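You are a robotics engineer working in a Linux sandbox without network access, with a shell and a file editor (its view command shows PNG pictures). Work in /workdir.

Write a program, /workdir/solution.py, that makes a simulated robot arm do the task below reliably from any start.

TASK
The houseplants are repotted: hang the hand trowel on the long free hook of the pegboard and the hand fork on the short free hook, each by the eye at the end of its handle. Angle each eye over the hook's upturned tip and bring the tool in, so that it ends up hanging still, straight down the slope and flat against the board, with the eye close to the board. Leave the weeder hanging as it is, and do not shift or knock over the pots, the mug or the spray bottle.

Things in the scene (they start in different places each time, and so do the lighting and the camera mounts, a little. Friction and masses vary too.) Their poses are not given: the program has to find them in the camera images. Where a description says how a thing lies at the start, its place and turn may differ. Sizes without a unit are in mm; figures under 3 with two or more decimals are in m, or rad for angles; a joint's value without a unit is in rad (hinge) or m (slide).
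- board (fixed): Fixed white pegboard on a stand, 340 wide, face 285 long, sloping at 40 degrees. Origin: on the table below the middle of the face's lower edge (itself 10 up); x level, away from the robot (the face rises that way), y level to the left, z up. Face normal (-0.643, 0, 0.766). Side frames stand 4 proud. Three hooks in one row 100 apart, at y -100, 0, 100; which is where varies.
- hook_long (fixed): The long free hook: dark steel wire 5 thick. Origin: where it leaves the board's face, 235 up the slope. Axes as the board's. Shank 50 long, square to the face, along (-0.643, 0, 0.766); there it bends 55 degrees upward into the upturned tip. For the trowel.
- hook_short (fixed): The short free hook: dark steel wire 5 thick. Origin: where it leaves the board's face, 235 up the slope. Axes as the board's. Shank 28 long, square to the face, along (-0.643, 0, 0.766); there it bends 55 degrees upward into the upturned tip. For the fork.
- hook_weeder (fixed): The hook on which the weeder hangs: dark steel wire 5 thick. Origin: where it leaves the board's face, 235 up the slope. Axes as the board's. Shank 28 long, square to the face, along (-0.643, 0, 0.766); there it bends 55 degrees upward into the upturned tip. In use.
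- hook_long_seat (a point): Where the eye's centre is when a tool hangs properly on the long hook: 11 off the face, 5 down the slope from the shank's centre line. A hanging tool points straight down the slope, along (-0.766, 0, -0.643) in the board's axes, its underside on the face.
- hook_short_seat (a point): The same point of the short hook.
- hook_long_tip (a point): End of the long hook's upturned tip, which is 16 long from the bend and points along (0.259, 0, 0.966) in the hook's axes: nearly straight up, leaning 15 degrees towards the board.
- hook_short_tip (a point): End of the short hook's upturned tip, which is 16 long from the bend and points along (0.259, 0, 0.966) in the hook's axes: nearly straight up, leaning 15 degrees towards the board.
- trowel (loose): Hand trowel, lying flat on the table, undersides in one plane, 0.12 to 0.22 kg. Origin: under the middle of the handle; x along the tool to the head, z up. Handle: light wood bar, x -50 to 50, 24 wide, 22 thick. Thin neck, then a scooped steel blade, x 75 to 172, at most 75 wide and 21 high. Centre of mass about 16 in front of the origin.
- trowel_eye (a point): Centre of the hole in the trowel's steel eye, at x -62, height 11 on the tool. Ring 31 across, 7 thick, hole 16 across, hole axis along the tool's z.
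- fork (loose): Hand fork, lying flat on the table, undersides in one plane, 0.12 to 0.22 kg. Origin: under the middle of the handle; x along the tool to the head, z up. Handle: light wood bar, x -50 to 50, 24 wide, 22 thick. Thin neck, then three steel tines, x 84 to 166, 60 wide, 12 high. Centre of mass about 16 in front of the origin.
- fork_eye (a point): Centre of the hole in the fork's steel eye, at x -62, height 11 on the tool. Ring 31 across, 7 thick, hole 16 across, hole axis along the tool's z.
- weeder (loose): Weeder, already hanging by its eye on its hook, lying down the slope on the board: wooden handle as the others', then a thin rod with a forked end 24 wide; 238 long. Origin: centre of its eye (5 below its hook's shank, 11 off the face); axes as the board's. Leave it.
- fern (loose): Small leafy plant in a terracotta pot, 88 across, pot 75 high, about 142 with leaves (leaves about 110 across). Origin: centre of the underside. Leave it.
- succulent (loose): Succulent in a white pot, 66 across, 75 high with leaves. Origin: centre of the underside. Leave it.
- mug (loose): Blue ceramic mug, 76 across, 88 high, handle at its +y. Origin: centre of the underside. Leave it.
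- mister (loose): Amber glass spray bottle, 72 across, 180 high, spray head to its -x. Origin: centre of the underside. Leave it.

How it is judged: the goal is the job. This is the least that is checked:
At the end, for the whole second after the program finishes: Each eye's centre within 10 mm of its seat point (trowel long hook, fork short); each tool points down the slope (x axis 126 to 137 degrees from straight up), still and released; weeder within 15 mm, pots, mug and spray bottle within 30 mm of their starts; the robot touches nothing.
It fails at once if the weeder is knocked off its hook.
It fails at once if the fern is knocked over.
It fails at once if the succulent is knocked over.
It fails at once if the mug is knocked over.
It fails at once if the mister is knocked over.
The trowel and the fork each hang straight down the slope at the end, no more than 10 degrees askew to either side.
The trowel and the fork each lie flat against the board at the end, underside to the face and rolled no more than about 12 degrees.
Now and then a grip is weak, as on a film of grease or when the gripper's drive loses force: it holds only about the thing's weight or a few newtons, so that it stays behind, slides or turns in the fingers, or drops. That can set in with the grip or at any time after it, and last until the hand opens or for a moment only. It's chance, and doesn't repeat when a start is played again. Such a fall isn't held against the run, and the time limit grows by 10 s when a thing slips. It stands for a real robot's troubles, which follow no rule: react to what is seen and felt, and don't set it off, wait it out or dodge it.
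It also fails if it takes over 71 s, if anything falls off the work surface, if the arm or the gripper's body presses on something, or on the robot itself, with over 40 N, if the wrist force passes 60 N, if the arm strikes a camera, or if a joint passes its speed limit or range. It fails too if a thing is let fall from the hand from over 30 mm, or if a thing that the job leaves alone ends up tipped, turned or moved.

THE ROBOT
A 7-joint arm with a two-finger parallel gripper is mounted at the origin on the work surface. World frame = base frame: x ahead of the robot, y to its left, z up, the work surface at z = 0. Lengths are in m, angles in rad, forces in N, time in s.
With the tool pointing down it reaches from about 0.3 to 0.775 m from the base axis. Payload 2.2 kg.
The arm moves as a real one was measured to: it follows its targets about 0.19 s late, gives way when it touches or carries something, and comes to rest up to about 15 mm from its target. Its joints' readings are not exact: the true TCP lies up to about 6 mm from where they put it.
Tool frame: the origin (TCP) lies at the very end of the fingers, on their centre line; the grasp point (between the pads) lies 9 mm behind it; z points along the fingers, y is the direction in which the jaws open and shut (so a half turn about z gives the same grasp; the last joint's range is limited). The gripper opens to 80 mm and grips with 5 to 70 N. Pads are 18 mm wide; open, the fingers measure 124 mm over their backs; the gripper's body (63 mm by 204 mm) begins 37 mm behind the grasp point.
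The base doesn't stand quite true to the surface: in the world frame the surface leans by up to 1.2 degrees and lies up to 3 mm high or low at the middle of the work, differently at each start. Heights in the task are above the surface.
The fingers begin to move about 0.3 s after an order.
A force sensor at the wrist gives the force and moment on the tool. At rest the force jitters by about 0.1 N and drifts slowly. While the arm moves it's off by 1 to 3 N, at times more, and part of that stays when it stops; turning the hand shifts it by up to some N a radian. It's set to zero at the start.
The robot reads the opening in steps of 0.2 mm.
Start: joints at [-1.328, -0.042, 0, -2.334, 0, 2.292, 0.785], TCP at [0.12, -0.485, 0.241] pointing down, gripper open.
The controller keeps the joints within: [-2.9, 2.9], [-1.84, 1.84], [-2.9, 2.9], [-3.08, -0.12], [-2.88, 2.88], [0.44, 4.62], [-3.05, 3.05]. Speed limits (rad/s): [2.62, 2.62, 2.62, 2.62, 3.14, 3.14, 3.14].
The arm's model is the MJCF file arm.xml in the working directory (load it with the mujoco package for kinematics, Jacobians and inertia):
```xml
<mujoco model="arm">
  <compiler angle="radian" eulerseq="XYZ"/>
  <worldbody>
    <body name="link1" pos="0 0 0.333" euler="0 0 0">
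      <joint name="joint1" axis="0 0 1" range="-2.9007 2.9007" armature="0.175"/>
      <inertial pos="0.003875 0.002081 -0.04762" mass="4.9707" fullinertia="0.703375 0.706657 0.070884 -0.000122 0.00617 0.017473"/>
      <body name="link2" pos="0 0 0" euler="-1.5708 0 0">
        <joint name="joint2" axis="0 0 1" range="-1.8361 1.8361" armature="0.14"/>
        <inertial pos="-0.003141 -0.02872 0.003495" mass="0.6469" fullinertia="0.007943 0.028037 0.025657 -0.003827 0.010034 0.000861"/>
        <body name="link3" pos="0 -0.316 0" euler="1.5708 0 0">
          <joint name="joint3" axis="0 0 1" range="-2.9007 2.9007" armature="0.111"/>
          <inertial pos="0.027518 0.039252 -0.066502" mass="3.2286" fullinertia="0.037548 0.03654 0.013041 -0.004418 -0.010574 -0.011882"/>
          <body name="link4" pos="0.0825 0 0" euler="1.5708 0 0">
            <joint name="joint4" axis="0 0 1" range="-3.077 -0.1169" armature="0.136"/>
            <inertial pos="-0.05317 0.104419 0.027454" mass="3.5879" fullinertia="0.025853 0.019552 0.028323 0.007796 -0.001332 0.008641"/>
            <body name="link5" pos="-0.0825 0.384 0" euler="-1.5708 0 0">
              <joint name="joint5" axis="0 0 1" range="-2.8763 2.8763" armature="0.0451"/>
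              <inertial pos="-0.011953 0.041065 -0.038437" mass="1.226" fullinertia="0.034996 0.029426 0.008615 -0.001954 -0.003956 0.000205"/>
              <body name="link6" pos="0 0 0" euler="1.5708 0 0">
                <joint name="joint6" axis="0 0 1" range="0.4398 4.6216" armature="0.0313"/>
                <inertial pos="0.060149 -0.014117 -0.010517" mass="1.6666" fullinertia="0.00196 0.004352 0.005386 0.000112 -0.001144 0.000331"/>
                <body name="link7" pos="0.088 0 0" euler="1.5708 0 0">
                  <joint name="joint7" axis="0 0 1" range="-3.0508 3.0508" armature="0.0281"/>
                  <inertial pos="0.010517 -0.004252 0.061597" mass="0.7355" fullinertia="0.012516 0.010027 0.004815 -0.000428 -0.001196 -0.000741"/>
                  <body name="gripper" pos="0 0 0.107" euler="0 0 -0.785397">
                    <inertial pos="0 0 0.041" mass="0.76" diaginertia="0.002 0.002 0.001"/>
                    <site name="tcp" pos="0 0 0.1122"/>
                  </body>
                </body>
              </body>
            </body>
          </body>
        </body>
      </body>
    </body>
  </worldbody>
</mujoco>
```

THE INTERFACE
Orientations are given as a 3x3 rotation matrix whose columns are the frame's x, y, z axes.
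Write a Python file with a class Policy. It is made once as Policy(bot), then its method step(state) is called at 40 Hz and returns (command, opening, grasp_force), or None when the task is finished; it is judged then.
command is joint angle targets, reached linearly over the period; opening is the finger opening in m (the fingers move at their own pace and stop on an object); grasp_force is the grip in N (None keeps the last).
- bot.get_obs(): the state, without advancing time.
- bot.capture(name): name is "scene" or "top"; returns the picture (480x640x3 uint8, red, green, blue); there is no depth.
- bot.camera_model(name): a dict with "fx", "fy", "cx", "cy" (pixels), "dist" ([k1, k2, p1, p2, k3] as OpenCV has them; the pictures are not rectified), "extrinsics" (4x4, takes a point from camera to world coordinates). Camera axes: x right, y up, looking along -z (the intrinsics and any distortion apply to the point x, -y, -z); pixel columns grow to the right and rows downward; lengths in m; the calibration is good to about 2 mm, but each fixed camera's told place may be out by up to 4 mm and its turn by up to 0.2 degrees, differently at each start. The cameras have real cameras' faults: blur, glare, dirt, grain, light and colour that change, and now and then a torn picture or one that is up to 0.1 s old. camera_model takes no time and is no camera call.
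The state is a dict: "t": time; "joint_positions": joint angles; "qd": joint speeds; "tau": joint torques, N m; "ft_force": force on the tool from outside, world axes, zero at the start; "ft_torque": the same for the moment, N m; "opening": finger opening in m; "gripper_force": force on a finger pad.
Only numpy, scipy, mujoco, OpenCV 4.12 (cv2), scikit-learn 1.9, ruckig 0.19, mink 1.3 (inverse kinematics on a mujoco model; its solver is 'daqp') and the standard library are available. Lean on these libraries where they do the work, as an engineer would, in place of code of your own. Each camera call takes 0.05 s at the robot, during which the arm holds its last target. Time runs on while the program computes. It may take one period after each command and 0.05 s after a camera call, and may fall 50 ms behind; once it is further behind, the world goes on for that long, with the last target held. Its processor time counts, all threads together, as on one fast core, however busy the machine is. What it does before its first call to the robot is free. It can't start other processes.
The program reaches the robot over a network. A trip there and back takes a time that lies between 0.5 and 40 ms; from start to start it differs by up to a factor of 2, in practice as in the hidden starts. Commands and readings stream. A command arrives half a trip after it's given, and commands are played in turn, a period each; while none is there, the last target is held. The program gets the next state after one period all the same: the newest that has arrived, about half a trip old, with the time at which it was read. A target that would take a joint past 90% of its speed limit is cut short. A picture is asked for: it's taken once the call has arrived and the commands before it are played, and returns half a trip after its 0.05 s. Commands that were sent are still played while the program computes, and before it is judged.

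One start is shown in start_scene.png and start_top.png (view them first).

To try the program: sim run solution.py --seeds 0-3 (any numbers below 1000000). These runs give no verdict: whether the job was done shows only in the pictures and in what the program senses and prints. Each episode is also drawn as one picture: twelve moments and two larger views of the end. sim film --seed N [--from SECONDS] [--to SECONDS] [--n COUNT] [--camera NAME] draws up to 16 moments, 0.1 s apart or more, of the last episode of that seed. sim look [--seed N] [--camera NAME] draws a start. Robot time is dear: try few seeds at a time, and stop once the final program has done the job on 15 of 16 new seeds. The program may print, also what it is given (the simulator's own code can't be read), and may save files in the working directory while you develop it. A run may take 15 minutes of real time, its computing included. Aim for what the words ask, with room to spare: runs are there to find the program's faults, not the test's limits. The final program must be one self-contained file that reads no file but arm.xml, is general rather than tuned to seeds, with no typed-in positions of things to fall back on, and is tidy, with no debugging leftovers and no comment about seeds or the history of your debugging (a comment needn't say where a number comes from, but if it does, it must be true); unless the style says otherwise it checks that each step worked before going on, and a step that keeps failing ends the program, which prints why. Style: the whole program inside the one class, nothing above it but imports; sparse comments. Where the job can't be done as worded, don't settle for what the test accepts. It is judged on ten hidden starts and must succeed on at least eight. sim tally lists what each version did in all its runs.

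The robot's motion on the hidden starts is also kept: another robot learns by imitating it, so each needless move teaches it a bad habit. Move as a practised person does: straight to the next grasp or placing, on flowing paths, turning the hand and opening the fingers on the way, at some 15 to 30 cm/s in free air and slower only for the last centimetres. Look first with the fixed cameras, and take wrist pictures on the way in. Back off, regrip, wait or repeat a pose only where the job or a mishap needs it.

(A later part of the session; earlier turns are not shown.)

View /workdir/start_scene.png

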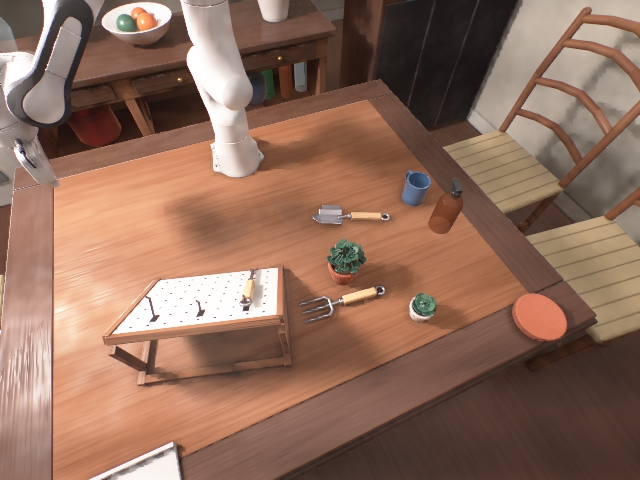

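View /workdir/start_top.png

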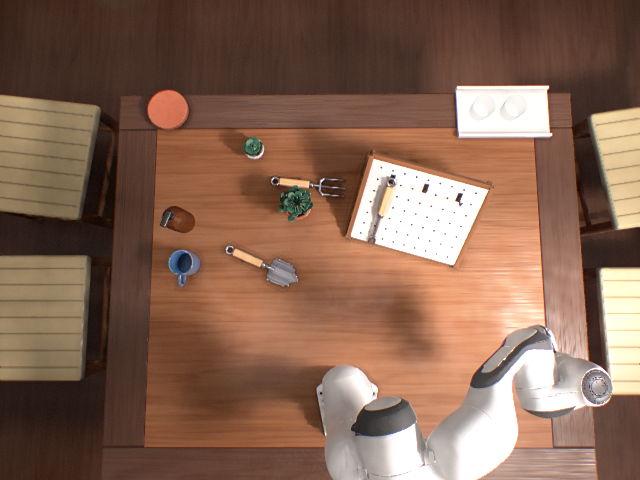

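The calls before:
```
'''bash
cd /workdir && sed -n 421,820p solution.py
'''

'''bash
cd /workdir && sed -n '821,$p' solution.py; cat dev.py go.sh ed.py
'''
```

```text
            best = max(best, (fits.max(), yaw, poses[fits.argmax()]))
        return self.sight(pictures, best[2], self.EYE, 0.047, (0.003, 0.003, 0.004, 0.12, 0.09))

    # ---- clearance ----

    def hand_points(self, opening):
        rim = np.r_[self.lattice([-0.0315, 0.0315], np.linspace(-0.102, 0.102, 13)), self.lattice([-0.016, 0, 0.016], [-0.102, 0.102])]
        body = [np.c_[rim, np.full(len(rim), z)] for z in (-0.046, -0.075, -0.105)]
        wrist = [self.circle(r, 12) - [0, 0, z] for r, z in ((0.048, 0.13), (0.05, 0.17), (0.06, 0.21), (0.08, 0.26))]
        fingers = self.lattice([-0.01, 0.01], np.array([-1, 1]) * (opening / 2 + 0.022), [-0.002, -0.025])
        return np.concatenate(body + wrist + [fingers])

    def tool_points(self, name):
        wide = 0.0375 if name == "trowel" else 0.03
        return np.r_[self.lattice(np.linspace(-0.07, 0.07, 8), [-0.013, 0.013], [0.002, 0.02]), [[-0.078, 0, 0.011]],
                     self.lattice(np.linspace(0.085, 0.145 if name == "trowel" else 0.166, 5), [-wide, wide], [0.004, 0.018]),
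                     self.lattice([0.17], [-0.01, 0.01], [0.004])]

    def hook_boxes(self, name):
        y = self.slot[name]
        boxes = [(self.face, (-0.252, y - 0.003, 0), (-0.232, y + 0.003, self.SHANK[name] + 0.012))]
        if name == "weeder" or name in self.hung:
            boxes.append((self.face, (-0.245, y - 0.014, 0), (0, y + 0.014, 0.022)))
        if name in self.hung:
            boxes.append((self.face, (-0.095, y - 0.037, 0), (0, y + 0.037, 0.021)))
        return boxes

    def solids(self, tools, sink=0.0):
        """Boxes (frame, low corner, high corner) for the board, what is on it, and the given lying tools."""
        boxes = [(self.face, (-0.3, -0.185, -0.12), (0.003, 0.185, 0.004 - sink))]
        boxes += [box for name in self.slot for box in self.hook_boxes(name)]
        for T in tools.values():
            boxes += [(T, (-0.078, -0.014, 0), (0.075, 0.014, 0.022)), (T, (0.075, -0.036, 0), (0.17, 0.036, 0.021))]
        return boxes

    def distance(self, points, boxes):
        """Distance from each point to the nearest box or bystander, negative inside."""
        def signed(*gaps):
            return np.sqrt(sum(np.maximum(g, 0) ** 2 for g in gaps)) + np.minimum(np.maximum.reduce(gaps), 0)

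        flat = np.ascontiguousarray(points.reshape(-1, 3).T, "f4")
        nearest = np.full(flat.shape[1], 0.1, "f4")

        def local(T):
            return T[:3, :3].T.astype("f4") @ (flat - T[:3, 3:].astype("f4"))

        for T, low, high in boxes:
            gaps = [np.maximum(float(a) - v, v - float(b)) for v, a, b in zip(local(T), low, high)]
            if max(g.min() for g in gaps) < 0.05:
                np.minimum(nearest, signed(*gaps), out=nearest)
        x, y, z = local(self.table)
        for name, (cx, cy) in self.things.items():
            r = np.sqrt((x - float(cx)) ** 2 + (y - float(cy)) ** 2)
            if r.min() < 0.11:
                for radius, bottom, top in self.SHAPES[name]:
                    np.minimum(nearest, signed(r - radius, np.maximum(bottom - z, z - top)), out=nearest)
        return nearest.reshape(points.shape[:-1])

    def clearance(self, poses, points, ignore=None):
        others = {name: T for name, T in self.lying.items() if name != ignore}
        sink = 0.02 if ignore and self.on_board(ignore) else 0.0
        return self.distance(self.apply(poses, points), self.solids(others, sink)).min(-1)

    def on_board(self, name):
        return self.apply(np.linalg.inv(self.table) @ self.lying[name], self.EYE)[2] > 0.025

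    # ---- planning ----

    def fk(self, q):
        self.data.qpos[:] = q
        mujoco.mj_kinematics(self.model, self.data)
        T = np.eye(4)
        T[:3, :3], T[:3, 3] = self.data.site_xmat[0].reshape(3, 3), self.data.site_xpos[0]
        return T

    def solve(self, T, seed, frame, posture, target):
        self.config.update(np.array(seed, float))
        frame.set_target(mink.SE3.from_matrix(T))
        posture.set_target(target)
        for _ in range(30):
            move = mink.solve_ik(self.config, [frame, posture], 1.0, "daqp", damping=4e-6, limits=[])
            self.config.integrate_inplace(move / max(1, np.abs(move).max() / 0.4), 1.0)
            if np.abs(move).max() < 0.005:
                break
        q = self.config.q
        miss = np.abs(self.fk(q) - T)
        if miss[:3, 3].max() > 0.002 or miss.max() > 0.15 or np.any(((q < self.Q_LOW) | (q > self.Q_HIGH))[:6]):
            self.note("ik", q, miss.max())
            raise self.Mishap("a pose is out of reach")
        return q

    def ik(self, T, elbow=0.0):
        """Joints for a pose, with joint 3 near elbow. Joint 7 is left for half_turned to bring into its range."""
        bearing = np.arctan2(T[1, 3], T[0, 3])
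        tilt = T[:2, 2] @ [np.cos(bearing), np.sin(bearing)]
        seed = [bearing - elbow, 0.2, elbow, -2.3, 0, 2.5 + tilt, bearing - np.arctan2(T[0, 1], -T[1, 1]) + np.pi / 4]
        return self.solve(T, seed, self.exact, self.posture, np.eye(7)[2] * elbow)

    def chain(self, poses, q, spin_limit=True):
        """Joints for poses in turn, each near the one before."""
        path = []
        for T in poses:
            q = self.solve(T, q, self.loose, self.calm, q)
            if spin_limit and abs(q[6]) > self.Q_HIGH[6]:
                raise self.Mishap("the wrist cannot turn far enough")
            path.append(q)
        return path

    def trace(self, poses, q, spin_limit=True):
        """Like chain, with waypoints in between so that the hand keeps to straight lines."""
        steps, last = [], self.fk(q)
        for T in poses:
            shift, turn = T[:3, 3] - last[:3, 3], Rotation.from_matrix(last[:3, :3].T @ T[:3, :3]).as_rotvec()
            n = int(max(np.linalg.norm(shift) / 0.02, np.linalg.norm(turn) / 0.06)) + 1
            share = np.arange(1, n + 1)[:, None] / n
            steps.extend(self.pose(share * shift) @ last @ self.pose(r=share * turn))
            last = T
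        return self.chain(steps, q, spin_limit)

    def half_turned(self, path, flip):
        """The path with joint 7 a half turn on if flip, brought into its range; None if it does not fit."""
        path = np.array(path)
        path[:, 6] += np.pi * flip
        path[:, 6] -= 2 * np.pi * np.round(path[:, 6].mean() / (2 * np.pi))
        return path if np.abs(path[:, 6]).max() < self.Q_HIGH[6] - 0.06 else None

    def grasp(self, x, lean=0.0, side=0.0, twist=0.0):
        """The TCP in the tool's frame: x along it, leaning towards the head, off centre by side, turned by twist."""
        x, lean, side, twist = np.broadcast_arrays(x, lean, side, twist)
        height = self.TIP_GAP + 0.009 * (np.cos(lean) + np.abs(np.sin(lean)))
        return (self.pose(np.stack([x, side, height], -1), twist[..., None] * [0, 0, 1])
                @ self.pose(r=lean[..., None] * [0, 1, 0]) @ self.pose((0, 0, -0.009), (np.pi, 0, 0)))

    def on_hook(self, name, eye, slope, swing=0.0):
        """Pose of a tool that slopes and swings aside by the given angles, its eye at a point relative to its hook's foot."""
        return (self.face @ self.pose(np.add(eye, [self.HOOK_X, self.slot[name], 0]), (0, slope - self.SLOPE, 0))
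                @ self.pose(r=(0, 0, swing)) @ self.pose(-self.EYE))

    def plan_threading(self, name):
        """Tool poses from above the tip, along the wire, to the seat; swung aside if a plant stands in the head's way."""
        bend, rad = np.array([0, 0, self.SHANK[name]]), np.radians
        load = np.r_[self.tool_points(name), self.apply(self.grasp(self.BALANCE), self.hand_points(0.024))]
        neighbours = [box for other in self.slot if other != name for box in self.hook_boxes(other)]
        options = []
        for slope, swing in rad(self.lattice([19, 25], [0, -12, 12, -24, 24, -36, 36])):
            stations = [(bend + self.TIP * (self.TIP_LENGTH + 0.02), slope, swing),
                        (bend + self.TIP * (self.TIP_LENGTH + 0.006), slope, swing),
                        (bend + self.TIP * 0.002, slope, swing),
                        (bend - [0, 0, 0.006], slope + rad(5), swing),
                        ((0.001, 0, 0.017), rad(37), swing),
                        ((0.001, 0, 0.017), rad(37), 0),
                        ((0.0035, 0, 0.011), self.SLOPE, 0)]
            poses = np.array([self.on_hook(name, *station) for station in stations])
            between = np.concatenate([poses[:-1] + share * np.diff(poses, axis=0) for share in (0, 0.25, 0.5, 0.75)])
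            gap = self.distance(self.apply(between, load), neighbours).min()
            options.append((self.shortfall(gap + 0.01) + 4 * abs(swing) + 8 * slope, len(options), poses))
        self.note("thread", name, *min(options)[:2])
        return min(options)[2]

    def shortfall(self, gap):
        return (np.maximum(self.MARGIN - gap, 0) / 0.006) ** 2

    def threadings(self, name, x, lean):
        """Per half turn of the hand, the effort and first joints of the calmest way onto the hook.

        Tilting onto the board takes the wrist through its singularity, unless the elbow is swung to suit.
        """
        if (name, x, lean) not in self.known_threadings:
            poses, options = self.thread[name] @ self.grasp(x, lean), ([], [])
            for elbow in (0, -0.35, 0.35, -0.7, 0.7, -1.1, 1.1):
                with suppress(self.Mishap):
                    path = [self.ik(poses[0], elbow)]
                    path += self.trace(poses[1:], path[0], spin_limit=False)
                    roll = np.abs(self.fk(path[-1]) - poses[-1]).max()
                    effort = np.abs(np.diff(path, axis=0)).sum() + 0.3 * abs(elbow) + 40 * roll
                    for flip in (0, 1):
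                        if (turned := self.half_turned(path, flip)) is not None:
                            options[flip].append((effort, elbow, turned[0]))
            self.known_threadings[name, x, lean] = [min(o, default=None) for o in options]
        return self.known_threadings[name, x, lean]

    def wrist_options(self, name, pose, final):
        """The hand's half turns that reach both a grasp and the hook, least joint travel first."""
        options = []
        with suppress(self.Mishap):
            down = [self.ik(pose)]
            down += self.trace([self.pose((0, 0, 0.1)) @ pose], down[0], spin_limit=False)
            for flip, threading in enumerate(self.threadings(name, *final)):
                if threading and (turned := self.half_turned(down, flip)) is not None:
                    (effort, _, hover), q = threading, turned[0]
                    travel = 0.5 * abs(q[6] - self.ref[-1][6]) + abs(hover[6] - q[6]) + 2 * effort
                    options.append((travel, self.pose(r=(0, 0, np.pi * flip)), effort, q, hover))
        return [option[1:] for option in sorted(options, key=lambda option: option[0])]

    def plan_grasp(self, name):
        """The handiest grasp that clears the neighbours. One unfit for hanging comes with a slide into the open."""
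        tool, rad = self.lying[name], np.radians
        along, leans = [-0.04, -0.028, -0.012, -0.004, 0.006, 0.016, 0.026, 0.036, 0.044, 0.056], rad([-45, -30, -15, 0, 12, 24, 36])
        x, lean, side, twist = np.r_[self.lattice(along, leans, [0, -0.008, 0.008, -0.016, 0.016], rad([0, -10, 10, -20, 20])),
                                     self.lattice(self.EYE[:1], leans[:4], [0, -0.012, 0.012], rad([-30, -15, 0, 15, 30]))].T
        by_eye, direct = x < -0.05, (x > -0.013) & (x < 0.05) & (lean > -0.01) & (lean < 0.45)
        awkward = np.abs(x - self.BALANCE) / 0.03 + (np.abs(lean) + np.abs(twist)) / 0.3
        cost = np.where(direct, awkward, 4 + 0.3 * awkward + by_eye) + np.abs(side) / 0.012 + ~by_eye * np.abs(twist) / (0.15 + 0.15 * ~direct)
        opening = np.where((side == 0) & (by_eye | (twist == 0)), 0.056, 0.08)
        # Closing on the handle centres and aligns it; the round eye stays as it lies.
        poses, grasps = tool @ self.grasp(x, lean, side, twist), self.grasp(x, lean, 0, twist * by_eye)
        body = self.tool_points(name)
        crowded = self.shortfall(self.clearance(tool, body, name))
        judged = np.zeros(len(cost), bool)
        for limit in (2, 5, np.inf):
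            for width in (0.056, 0.08):
                if (k := ~judged & (opening == width) & (cost < limit)).any():
                    pushed = self.shortfall(self.clearance(poses[k] @ np.linalg.inv(grasps[k]), body, name))
                    cost[k] += self.shortfall(self.clearance(poses[k], self.hand_points(width), name)) + np.maximum(pushed - crowded, 0)
                    judged |= k
            if np.sum(cost < limit) >= 5:
                break
        cost[~judged] = np.inf

        best, spots, slides = dict(cost=22), None, 0
        for k in np.argsort(cost)[:60]:
            if cost[k] >= best["cost"]:
                break
            if not direct[k] and (slides >= 4 or self.on_board(name)):
                continue
            for flip, effort, q, hover in self.wrist_options(name, poses[k], (x[k], lean[k]) if direct[k] else (self.BALANCE, 0)):
                plan = dict(cost=cost[k] + max(effort - 3.5, 0), pose=poses[k] @ flip, grasp=grasps[k] @ flip,
                            q=q, hover=hover, opening=opening[k], slide=None)
                if not direct[k]:
                    spots, slides = spots or self.open_spots(name), slides + 1
                    extra, plan["slide"] = self.plan_slide(name, spots, plan, flip)
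                    plan["cost"] += extra
                if plan["cost"] < best["cost"]:
                    best = plan
                    best["note"] = (x[k], np.degrees(lean[k]), side[k], np.degrees(twist[k]), cost[k], plan["cost"], self.clearance(poses[k], self.hand_points(opening[k]), name))
                if plan["cost"] < np.inf:
                    break
        return best

    def open_spots(self, name):
        """Costs and moves (x, y, turn) that would leave a lying tool with room around its balance point."""
        steps = np.arange(-0.14, 0.141, 0.02)
        moves = self.lattice(steps, steps, np.radians([-40, -20, 0, 20, 40]))
        ends = self.lying[name] @ self.pose(moves * [1, 1, 0], moves * [0, 0, 1])
        low_hand = self.hand_points(0.056)
        gaps = self.clearance(ends @ self.grasp(self.BALANCE), low_hand[low_hand[:, 2] > -0.08], name)
        cost = np.linalg.norm(moves[:, :2], axis=1) / 0.1 + np.abs(moves[:, 2]) + self.shortfall(gaps)
        cost += self.shortfall(self.clearance(ends, self.tool_points(name), name) + 0.008)
        cost += 100 * (np.abs(np.linalg.norm(ends[:, :2, 3], axis=1) - 0.53) > 0.18)
        keep = np.argsort(cost)[:70]
        return cost[keep], moves[keep]

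    def plan_slide(self, name, spots, plan, flip):
        """Cost of the best slide for a grasp, with the hand's poses along it and the grasp to change to."""
        cost, moves = spots
        start, regrasp = plan["pose"] @ np.linalg.inv(plan["grasp"]), self.grasp(self.BALANCE) @ flip
        moves = moves - np.append((np.linalg.inv(self.lying[name]) @ start)[:2, 3], 0)
        moves = moves[:, None] * np.linspace(0, 1, 7)[:, None]
        ways = start @ self.pose(moves * [1, 1, 0], moves * [0, 0, 1])
        for gaps in (self.clearance(ways, self.tool_points(name), name) + 0.008,
                     self.clearance(ways @ plan["grasp"], self.hand_points(0.056), name)):
            cost = cost + self.shortfall(gaps.min(1)) - self.shortfall(gaps[:, 0]) + 0.5 * self.shortfall(gaps[:, -1])
        for k in np.argsort(cost)[:4]:
            try:
                self.trace([ways[k, -1] @ plan["grasp"], ways[k, -1] @ regrasp], plan["q"])
            except self.Mishap:
                continue
            return cost[k], (ways[k, ::2] @ plan["grasp"], regrasp)
        return np.inf, None

    def plan_pick(self):
        self.thread = {name: self.plan_threading(name) for name in self.lying}
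        self.known_threadings = {}
        plans = {name: self.plan_grasp(name) for name in self.lying}
        name = min(plans, key=lambda name: plans[name]["cost"])
        if "pose" not in plans[name]:
            raise self.Mishap(f"no grasp on the {name} is clear and within reach")
        self.note("grasp", name, *plans[name]["note"])
        return name, plans[name]

    def column(self, T, points, ignore):
        """Poses rising from T, drifting away from whatever is close."""
        drifts = np.r_[[[0, 0, 0]], self.circle(0.015, 8), self.circle(0.035, 12), self.circle(0.055, 12)]
        heights = np.array([0.02, 0.04, 0.06, 0.1, 0.14, 0.18, 0.22])
        share = np.array([0, 0.5, 1, 1, 1, 1, 1] if self.held is None else [0.4, 0.8, 1, 1, 1, 1, 1])
        poses = self.pose(drifts[:, None] * share[:, None] + heights[:, None] * [0, 0, 1]) @ T
        cost = self.shortfall(self.clearance(poses, points, ignore)).sum(1) + np.linalg.norm(drifts, axis=1) / 0.03
        return poses[cost.argmin()]

    def rise(self, poses, q):
        """Joints for as many of the rising poses as are within reach."""
        path = self.chain(poses[:1], q)
        with suppress(self.Mishap):
            for T in poses[1:]:
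                path += self.chain([T], path[-1])
        return path

    def route(self, leave, arrive, points, ignore):
        """Joins two rising columns of joints by the lowest arch about the base that stays clear."""
        u = np.linspace(0, 1, 21)[:, None]
        ease = 3 * u ** 2 - 2 * u ** 3
        options = []
        for i, j in sorted(product(range(len(leave)), range(len(arrive))), key=sum):
            seeds = leave[i] + ease * (arrive[j] - leave[i])
            poses = np.array([self.fk(q) for q in seeds])
            x, y, z = poses[[0, -1], :3, 3].T
            a, b = np.c_[np.hypot(x, y), np.arctan2(y, x), z]
            radius, bearing, height = (a + ease * (b - a)).T
            bow = u ** (2 if i == 0 and z[0] > 0.22 else 0.5) * np.sqrt(1 - u)
            lift = 0.15 * np.linalg.norm(poses[0, :3, 3] - poses[-1, :3, 3]) * bow[:, 0]
            poses[:, :3, 3] = np.c_[radius * np.cos(bearing), radius * np.sin(bearing), height + lift]
            gaps = self.clearance(poses, points, ignore)
            gone, left = (np.linalg.norm(poses[:, :3, 3] - end[:3, 3], axis=1) for end in poses[[0, -1]])
            need = np.minimum(np.minimum(gaps[0] + 0.15 * gone, gaps[-1] + 0.15 * left), self.MARGIN + 0.012) - 0.003
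            options.append((min((gaps - np.maximum(need, 0.004)).min(), 0), i, j, poses, seeds))
            if options[-1][0] == 0:
                break
        for spare, i, j, poses, seeds in sorted(options, key=lambda option: -option[0])[:3]:
            self.note("route", len(options), spare, i, j)
            if spare > -0.025:
                with suppress(self.Mishap):
                    arch = [self.solve(T, q, self.loose, self.calm, q) for T, q in zip(poses[1:-1], seeds[1:])]
                    return leave[:i + 1] + arch + arrive[j::-1]
        raise self.Mishap("no clear way was found")

    # ---- motion ----

    def tcp(self):
        return self.fk(self.state["joint_positions"])

    def rest_at(self, q):
        self.ref = deque([np.array(q)] * self.LAG, maxlen=self.LAG)

    def command(self, q, v=np.zeros(7), a=np.zeros(7), firm=True):
        """One period's target: feeds forward what the soft arm would lag or sag by, and trims the rest."""
        error = self.ref[0] - self.state["joint_positions"]
        self.ref.append(q)
        self.fk(q)
        mujoco.mj_comPos(self.model, self.data)
        mujoco.mj_crb(self.model, self.data)
        J, torque = np.zeros((6, 7)), np.zeros(7)
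        mujoco.mj_jacBody(self.model, self.data, J[:3], J[3:], self.model.body("gripper").id)
        mujoco.mj_mulM(self.model, self.data, torque, a)
        K, D = (joint + J.T @ flange @ J for joint, flange in (self.STIFFNESS, self.DAMPING))
        torque += D @ v + self.FRICTION * np.tanh((v + 4 * firm * error) / 0.02)
        if self.held is not None:
            mujoco.mj_jacSite(self.model, self.data, J[:3], J[3:], 0)
            torque += 1.7 * J[2]
        if firm:
            self.trim = np.clip(self.trim + 2 * self.DT * error / (1 + (np.abs(v).max() / 0.4) ** 2), -0.03, 0.03)
        target = q + np.linalg.solve(K, torque) + 0.5 * firm * np.clip(error, -0.05, 0.05) + self.trim
        return np.clip(target, self.Q_LOW - 0.04, self.Q_HIGH + 0.04), self.opening, self.GRIP

    def hold(self, seconds, until=lambda: False, firm=True):
        for _ in range(round(seconds / self.DT)):
            if until():
                return
            yield self.command(self.ref[-1], firm=firm)

    def follow(self, legs, watch=lambda: False, blend=0.5):
        """Flows through legs of (joint waypoints, speed); returns True if watch stopped it."""
        knots, times, last, trim = [self.ref[-1]], [0.0], self.fk(self.ref[-1]), self.trim
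        for path, speed in legs:
            for q in path:
                T = self.fk(q)
                seconds = max(np.linalg.norm(T[:3, 3] - last[:3, 3]) / speed,
                              (np.abs(q - knots[-1]) / self.Q_SPEED).max() / min(1, speed / 0.1), 1e-4)
                knots.append(q)
                times.append(times[-1] + seconds)
                last = T
        t = np.arange(-blend / 2, times[-1] + blend / 2 + self.DT, self.DT)
        window = np.hanning(2 * round(blend / 2 / self.DT) + 1)
        qs = convolve1d(np.array([np.interp(t, times, k) for k in np.array(knots).T]).T, window / window.sum(), axis=0, mode="nearest")
        vs = np.gradient(qs, self.DT, axis=0)
        for q, v, a in zip(qs[1:], vs[1:], np.gradient(vs, self.DT, axis=0)[1:]):
            try:
                self.check_grip()
            except self.Mishap:
                yield from self.brake()
                raise
            crash = np.linalg.norm(self.push()) > 25
            if crash or watch():
                self.rest_at(self.state["joint_positions"])
                if crash:
                    self.trim = trim
                    raise self.Mishap("the hand ran into something")
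                return True
            yield self.command(q, v, a)
        return False

    def check_grip(self):
        if self.held is not None and self.state["opening"] < 0.004:
            self.held = None
            raise self.Mishap("the tool slipped from the fingers")

    def brake(self):
        v = (self.ref[-1] - self.ref[-2]) / self.DT
        for share in np.linspace(1, 0, 12):
            yield self.command(self.ref[-1] + v * share * self.DT, v * share)
```

```text
    def push(self):
        """The force now, less what it was a little earlier."""
        history = np.array(self.forces)
        return history[-2:].mean(0) - np.median(history[:-6][-12:] if len(history) > 6 else history, 0)

    # ---- the job ----

    def touch_down(self, legs, T, q, must_touch):
        """Runs the legs, then lowers the hand slowly until the fingertips meet the surface; returns the pose to grip at."""
        near, below = self.chain([self.pose((0, 0, dz)) @ T for dz in (0.008, -0.016 if must_touch else -0.007)], q)

        def touched():
            return self.tcp()[2, 3] < T[2, 3] + 0.01 and self.push()[2] > 3.5

        if not (yield from self.follow(legs + [([near], 0.08), ([below], 0.025)], touched)) and must_touch:
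            raise self.Mishap("the table was not felt")
        self.note("touch", (self.tcp() - T)[:3, 3] * 1e3)
        return self.pose((0, 0, self.tcp()[2, 3] + self.TIP_GAP - T[2, 3])) @ T

    def close(self, name, grasp, q):
        """Closes on the tool while settling at q."""
        def shut():
            widths.append(self.state["opening"])
            return len(widths) == 4 and widths[-1] < 0.04 and np.ptp(widths) < 0.0005

        self.opening, widths = 0.0, deque(maxlen=4)
        yield from self.follow([([q], 0.05)], blend=0.2)
        yield from self.hold(1.5, shut, firm=False)
        self.note("closed", self.state["opening"] * 1e3, self.state["gripper_force"])
        if not 0.006 < self.state["opening"] < 0.036:
            raise self.Mishap(f"the fingers got no hold of the {name}")
        self.held, self.picked_at = grasp, q

    def move_off(self, name, legs, blend=0.5):
        """Follows the legs with a tool just gripped; grips afresh if it is felt to give before the tool has moved."""
        grasp, q, start = self.held, self.picked_at, self.tcp()

        def giving():
            return self.state["gripper_force"] < 0.4 * self.GRIP and np.linalg.norm((self.tcp() - start)[:3, 3]) < 0.008

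        for _ in range(3):
            if not (yield from self.follow(legs, giving, blend)):
                return
            self.note("regrip")
            yield from self.release()
            yield from self.follow([([q], 0.05)], blend=0.2)
            yield from self.wait_open()
            yield from self.close(name, grasp, q)
        yield from self.release()
        raise self.Mishap(f"the grip on the {name} stays weak")

    def release(self):
        self.held, self.opening = None, max(0.056, self.state["opening"])
        yield from self.hold(self.DT, firm=False)

    def wait_open(self):
        yield from self.hold(1.2, lambda: self.state["opening"] > 0.036, firm=False)
        if self.state["opening"] <= 0.036:
            raise self.Mishap("the fingers did not open")

    def way_out(self):
        """Joints that take the empty hand up from where it is, square off the board at first if it is low over it."""
        q = self.ref[-1]
        T = self.fk(q)
        if self.distance(T[None, :3, 3], self.solids({})[:1])[0] < 0.03:
            off = self.pose(np.outer([0.02, 0.04], self.face[:3, 2])) @ T
            return self.rise([*off, *self.upward(off[-1], [0.04, 0.08, 0.12])], q)
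        above = self.rise(self.column(T, self.hand_points(self.opening), None), q)
        return [q] + above if T[2, 3] > 0.1 else above

    def pick(self, name, plan):
        hand = self.hand_points(plan["opening"])
        down = self.rise(self.column(plan["pose"], hand, name), plan["q"])
        path = self.route(self.way_out(), down[2:] or down[-1:], hand, name)
        yield from self.wait_open()
        self.opening = plan["opening"]
        T = yield from self.touch_down([(path, self.SPEED), (down[1::-1], 0.15)], plan["pose"], plan["q"], not self.on_board(name))
        yield from self.close(name, plan["grasp"], self.chain([T], plan["q"])[0])
        if plan["slide"]:
            yield from self.draw_out(name, T[2, 3] - plan["pose"][2, 3], *plan["slide"])

    def draw_out(self, name, rise, way, regrasp):
        """Slides a hemmed-in tool into the open and shifts the grip to its balance point."""
        way, lift = self.pose((0, 0, rise)) @ way, self.pose((0, 0, 0.004))
        path = self.trace([*(lift @ way), way[-1]], self.ref[-1])
        yield from self.move_off(name, [(path[:1], 0.06), (path[1:-1], 0.15), (path[-1:], 0.05)], blend=0.4)
        self.lying[name] = way[-1] @ np.linalg.inv(self.held)
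        yield from self.release()
        T = self.lying[name] @ regrasp
        path = self.trace([lift @ lift @ way[-1], lift @ lift @ T, T], self.ref[-1])
        yield from self.wait_open()
        yield from self.follow([(path[:-1], 0.15), (path[-1:], 0.05)], blend=0.4)
        yield from self.close(name, regrasp, path[-1])

    def load_points(self, name):
        return np.r_[self.hand_points(0.024), self.apply(np.linalg.inv(self.held), self.tool_points(name))]

    def upward(self, T, heights):
        return self.pose(np.outer(heights, [0, 0, 1])) @ T

    def carry(self, name, plan):
        q, load = self.ref[-1], self.load_points(name)
        up = self.rise(self.column(self.fk(q), load, name), q)
        down = self.rise(self.upward(self.thread[name][0] @ self.held, [0, 0.02, 0.045, 0.07]), plan["hover"])
        path = self.route(up[2:] or up[-1:], down, load, name)
        yield from self.move_off(name, [(up[:2], 0.15), (path[:-1], self.SPEED), (path[-1:], 0.12)])

    def see_held(self, name):
        """Measures how the tool sits in the fingers and returns its pose."""
        yield from self.hold(0.15, firm=False)
        for _ in range(2):
            pictures = self.look()
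            self.state = self.bot.get_obs()
            self.check_grip()
            tcp = self.tcp()
            expected, pads = tcp @ np.linalg.inv(self.held), self.apply(self.held, np.array([0, 0, -0.009]))
            self.keep("held", name, pictures, expected)
            # A handle caught askew holds the jaws apart.
            askew = np.clip(0.02 + (self.state["opening"] - 0.0236) / 0.012, 0.02, 0.13)
            end = max(pads[0] - 0.014, -0.02)
            T, fit = self.sight(pictures, expected, pads, end, (0.006, 0.005, 0.005, 0.04, askew))
            if fit < 0.26 or np.linalg.norm(self.apply(T - expected, self.EYE)) > 0.011 + 0.15 * askew:
                for turned in expected @ self.pose(pads, np.outer(np.radians(np.arange(-50, 51, 10)), [0, 1, 0])) @ self.pose(-pads):
                    other, other_fit = self.sight(pictures, turned, pads, end, (0.012, 0.004, 0.006, 0.07, min(askew, 0.04)))
                    if other_fit > max(fit + 0.02, 0.27):
                        T, fit = other, other_fit
            self.note("seen", name, fit, self.apply(T - expected, self.EYE) * 1e3, self.at_hook(name, T)[0] * 1e3, np.degrees(self.at_hook(name, T)[1]))
            if fit > self.GOOD_FIT:
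                self.held = np.linalg.inv(T) @ tcp
                return T
        raise self.Mishap(f"the {name}'s eye cannot be seen near the fingers")

    def at_hook(self, name, T):
        """The eye's place relative to the hook's foot, and the tool's turn from hanging straight."""
        local = np.linalg.inv(self.face) @ T
        return self.apply(local, self.EYE) - [self.HOOK_X, self.slot[name], 0], Rotation.from_matrix(local[:3, :3]).as_rotvec()

    def seated(self, name, T, askew):
        eye, turn = self.at_hook(name, T)
        return np.hypot(eye[0] - 0.003, eye[1]) < 0.012 and eye[2] < 0.018 and np.abs(turn).max() < np.radians(askew)

    def threaded(self, name, T):
        bend = np.array([0, 0, self.SHANK[name]])
        wire = np.r_[np.linspace([0.003, 0, 0.008], bend, 20), [bend + 0.003 * self.TIP]]
        return np.linalg.norm(wire - self.at_hook(name, T)[0], axis=1).min() < 0.011

    def hang(self, name):
        """Looks, then goes on from wherever the eye is: over the tip, down the wire, or back above the hook."""
        stations = self.thread[name]
        eyes = self.apply(stations, self.EYE[None])[:, 0]
        for _ in range(7):
            T = yield from self.see_held(name)
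            if self.seated(name, T, 4.5):
                yield from self.release()
                self.hung.append(name)
                del self.lying[name]
                return
            poses, eye, q, limit = stations @ self.held, self.apply(T, self.EYE), self.ref[-1], 5.5
            if self.distance(self.apply(poses, self.hand_points(0.024)[:-8]), self.solids({})).min() < 0.002:
                raise self.Mishap(f"the {name} has turned too far in the fingers")
            if self.threaded(name, T):
                nearest = 2 + np.linalg.norm(eyes[2:] - eye, axis=1).argmin()
                legs = [(self.trace(poses[nearest:], q), 0.04)]
            elif np.linalg.norm(eye - eyes[0]) < 0.028 and eye[2] > eyes[1, 2]:
                near = self.trace(poses[int(np.linalg.norm((eye - eyes[0])[:2]) < 0.01):2], q)
                over = self.trace(poses[2:3], near[-1])
                down = self.trace(poses[3:], over[-1])
                legs = [(near, 0.05), (over, 0.035), (down[:-1], 0.06), (down[-1:], 0.03)]
            else:
                clear = self.pose(max(self.at_hook(name, stations[0])[0][2] - self.at_hook(name, T)[0][2], 0) * self.face[:3, 2])
                legs, limit = [(self.trace([clear @ self.fk(q), poses[0]], q), 0.08)], 12
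            if (yield from self.follow(legs, lambda: np.linalg.norm(self.push()) > limit, blend=0.3)):
                self.note("blocked", self.push())
        raise self.Mishap(f"the {name}'s eye would not go over its hook")

    def hanging(self, name, pictures, end):
        seat = self.on_hook(name, (0.005, 0, 0.011), self.SLOPE)
        T, fit = self.sight(pictures, seat, self.EYE, end, (0.004, 0.004, 0.003, 0.03, 0.12))
        self.keep("hung", name, pictures, seat)
        self.note("hung", name, fit, self.at_hook(name, T)[0] * 1e3, np.degrees(self.at_hook(name, T)[1]))
        return fit > self.GOOD_FIT and self.seated(name, T, 8.5)

    def finish(self):
        path = self.way_out()[:3]
        yield from self.wait_open()
        yield from self.follow([(path, 0.2)])
        yield from self.hold(0.1)
        pictures = self.look()
        self.hung = [name for name in self.hung if self.hanging(name, pictures, 0.02)]
        if len(self.hung) < 2:
            raise self.Mishap("a tool is not hanging straight on its hook")

    def put_down(self, name):
        """Lets go of a tool that is on its hook; lays any other back where it was picked up."""
        q, load = self.ref[-1], self.load_points(name)
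        if not self.threaded(name, self.fk(q) @ np.linalg.inv(self.held)):
            up = self.rise(self.upward(self.fk(q), np.linspace(0, max(0.3 - self.fk(q)[2, 3], 0), 6)), q)
            down = self.rise(self.column(self.fk(self.picked_at), load, name), self.picked_at)
            path = self.route(up[-1:], down[-1:], load, name)
            yield from self.follow([(up + path, self.SPEED), (down[::-1], 0.12), ([self.picked_at], 0.04)])
        yield from self.release()

    def look_again(self):
        """Swings the arm out of the cameras' way and finds the tools that are not known to hang."""
        yield from self.release()
        x, y = self.tcp()[:2, 3]
        bearing = np.arctan2(y, x) - 1.0 if y > 0.2 else -1.3
        aside = self.ik(self.pose(r=(0, 0, bearing)) @ self.pose((0.42, 0, 0.3), (np.pi, 0, 0)))
        aside[6] = self.ref[-1][6]
        self.lying = {}
        path = self.route(self.way_out(), [aside], self.hand_points(self.opening), None)
        yield from self.wait_open()
        yield from self.follow([(path, self.SPEED)])
        pictures = self.look(3)
        self.hung += [name for name in ("trowel", "fork") if name not in self.hung and self.hanging(name, pictures, 0.047)]
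        for name, (fit, T) in self.find_tools({c: self.table_cues(pictures[c]) for c in self.CAMS}).items():
            if fit < 0.85:
                leaning, edge_fit = self.find_on_board(pictures)
                self.note("board", name, fit, edge_fit, self.at_hook(name, leaning)[0] * 1e3, np.degrees(self.at_hook(name, leaning)[1]))
                if edge_fit > 0.26:
                    T = leaning
                elif fit < 0.6:
                    raise self.Mishap(f"the {name} cannot be found")
            self.lying[name] = T

    def run(self):
        name, surveyed = None, False
        for _ in range(self.TRIES):
            try:
                if not surveyed:
                    self.survey()
                    surveyed = True
                else:
                    if self.held is not None:
                        yield from self.put_down(name)
                    yield from self.look_again()
                    if not self.lying:
                        break
                while self.lying:
                    name, plan = self.plan_pick()
                    yield from self.pick(name, plan)
                    if not self.threaded(name, self.lying[name]):
                        yield from self.carry(name, plan)
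                    yield from self.hang(name)
                yield from self.finish()
                break
            except self.Mishap as why:
                print(f"{self.state['t']:.1f} s: {why}")
        else:
            print(f"Giving up after {self.TRIES} tries.")
            return
        print("Both tools are hanging.")
"""Builds run.py: the solution with logging hooks."""
import sys,re
s=open('solution.py').read()
s+='''

import pickle,os
_P=Policy
class Policy(_P):
    QUIET=False
    def __init__(s,bot):
        s.L=dict(steps=[],keep=[]); super().__init__(bot); s.key='%.6f'%s.cam['top']['extrinsics'][0,3]
        s.L['cam0']=s.cam
    def note(s,*a):
        if not s.QUIET and a[0] not in('thing','ik','tool','thread','route'): print('%.2f'%s.state['t'],*[np.round(np.float64(x),3 if np.ndim(x)==0 else 1) if not isinstance(x,str) else x for x in a])
    def keep(s,tag,name,pics,T):
        s.L['keep'].append(dict(tag=tag,name=name,pics={c:p.astype('u1') for c,p in pics.items()},T=T,held=s.held,t=s.state['t'],tcp=s.tcp()))
    def pick(s,name,plan):
        s.cur=name; return super().pick(name,plan)
    def look_again(s):
        yield from super().look_again()
        s.L['keep'].append(dict(tag='again',name='',pics=s.L['keep'][-1]['pics'],lying=dict(s.lying),t=s.state['t']))
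    def step(s,st):
        r0=s.ref[0]
        try: o=super().step(st)
        except Exception:
            import traceback; traceback.print_exc(file=__import__('sys').stdout); o=None
        f=FAULT.get(s.key)
        if f and o is not None and s.held is not None and s.lying and not getattr(s,'done',0):
            n=getattr(s,'cur',None); T=s.tcp()@np.linalg.inv(s.held); e=s.at_hook(n,T)[0]
            if eval(f[1],dict(e=e,T=T,np=np,n=n,L=s.SHANK[n])): s.done=st['t']; print('INJECT',st['t'],e)
        if f and o is not None and getattr(s,'done',0):
            if f[0]=='drop' and st['t']<s.done+.3: o=(o[0],.045,o[2])
            if f[0]=='turn' and st['t']<s.done+f[2]: o=(o[0],.0236+f[3],5.)
        s.L['steps'].append((st,r0,None if o is None else o[0]))
        if o is None and not s.QUIET:
            s.L['attrs']={k:getattr(s,k,None) for k in('cam','face','table','slot','things')}
            s.L['attrs']['background']={c:p.astype('u1') for c,p in s.background.items()}
            os.makedirs('logs',exist_ok=True); pickle.dump(s.L,open('logs/k%s.pkl'%s.key,'wb')); print('key',s.key)
        return o
'''
import pickle,os
F=eval(os.environ.get('FAULT','{}'))
s+='\nFAULT=%r\n'%{'%.6f'%pickle.load(open('caps/s%d.pkl'%k,'rb'))['top_m']['extrinsics'][0,3]:v for k,v in F.items()}
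open('run.py','w').write(s)
python dev.py; sim run run.py --seeds $1 > o.txt; cat o.txt; python - <<'P'
import re,os
for s,k in re.findall(r'seed (\d+): (?:(?!seed \d).)*?key (\S+)',open('o.txt').read(),re.S): os.rename('logs/k%s.pkl'%k,'logs/s%s.pkl'%s)
P
def sub(a,b,fn='solution.py'):
    s=open(fn).read(); assert s.count(a)==1,(s.count(a),a); open(fn,'w').write(s.replace(a,b))
def between(a,b,new,fn='solution.py'):
    s=open(fn).read(); i=s.index(a); j=s.index(b,i) if b else len(s); open(fn,'w').write(s[:i]+new+s[j:])
```

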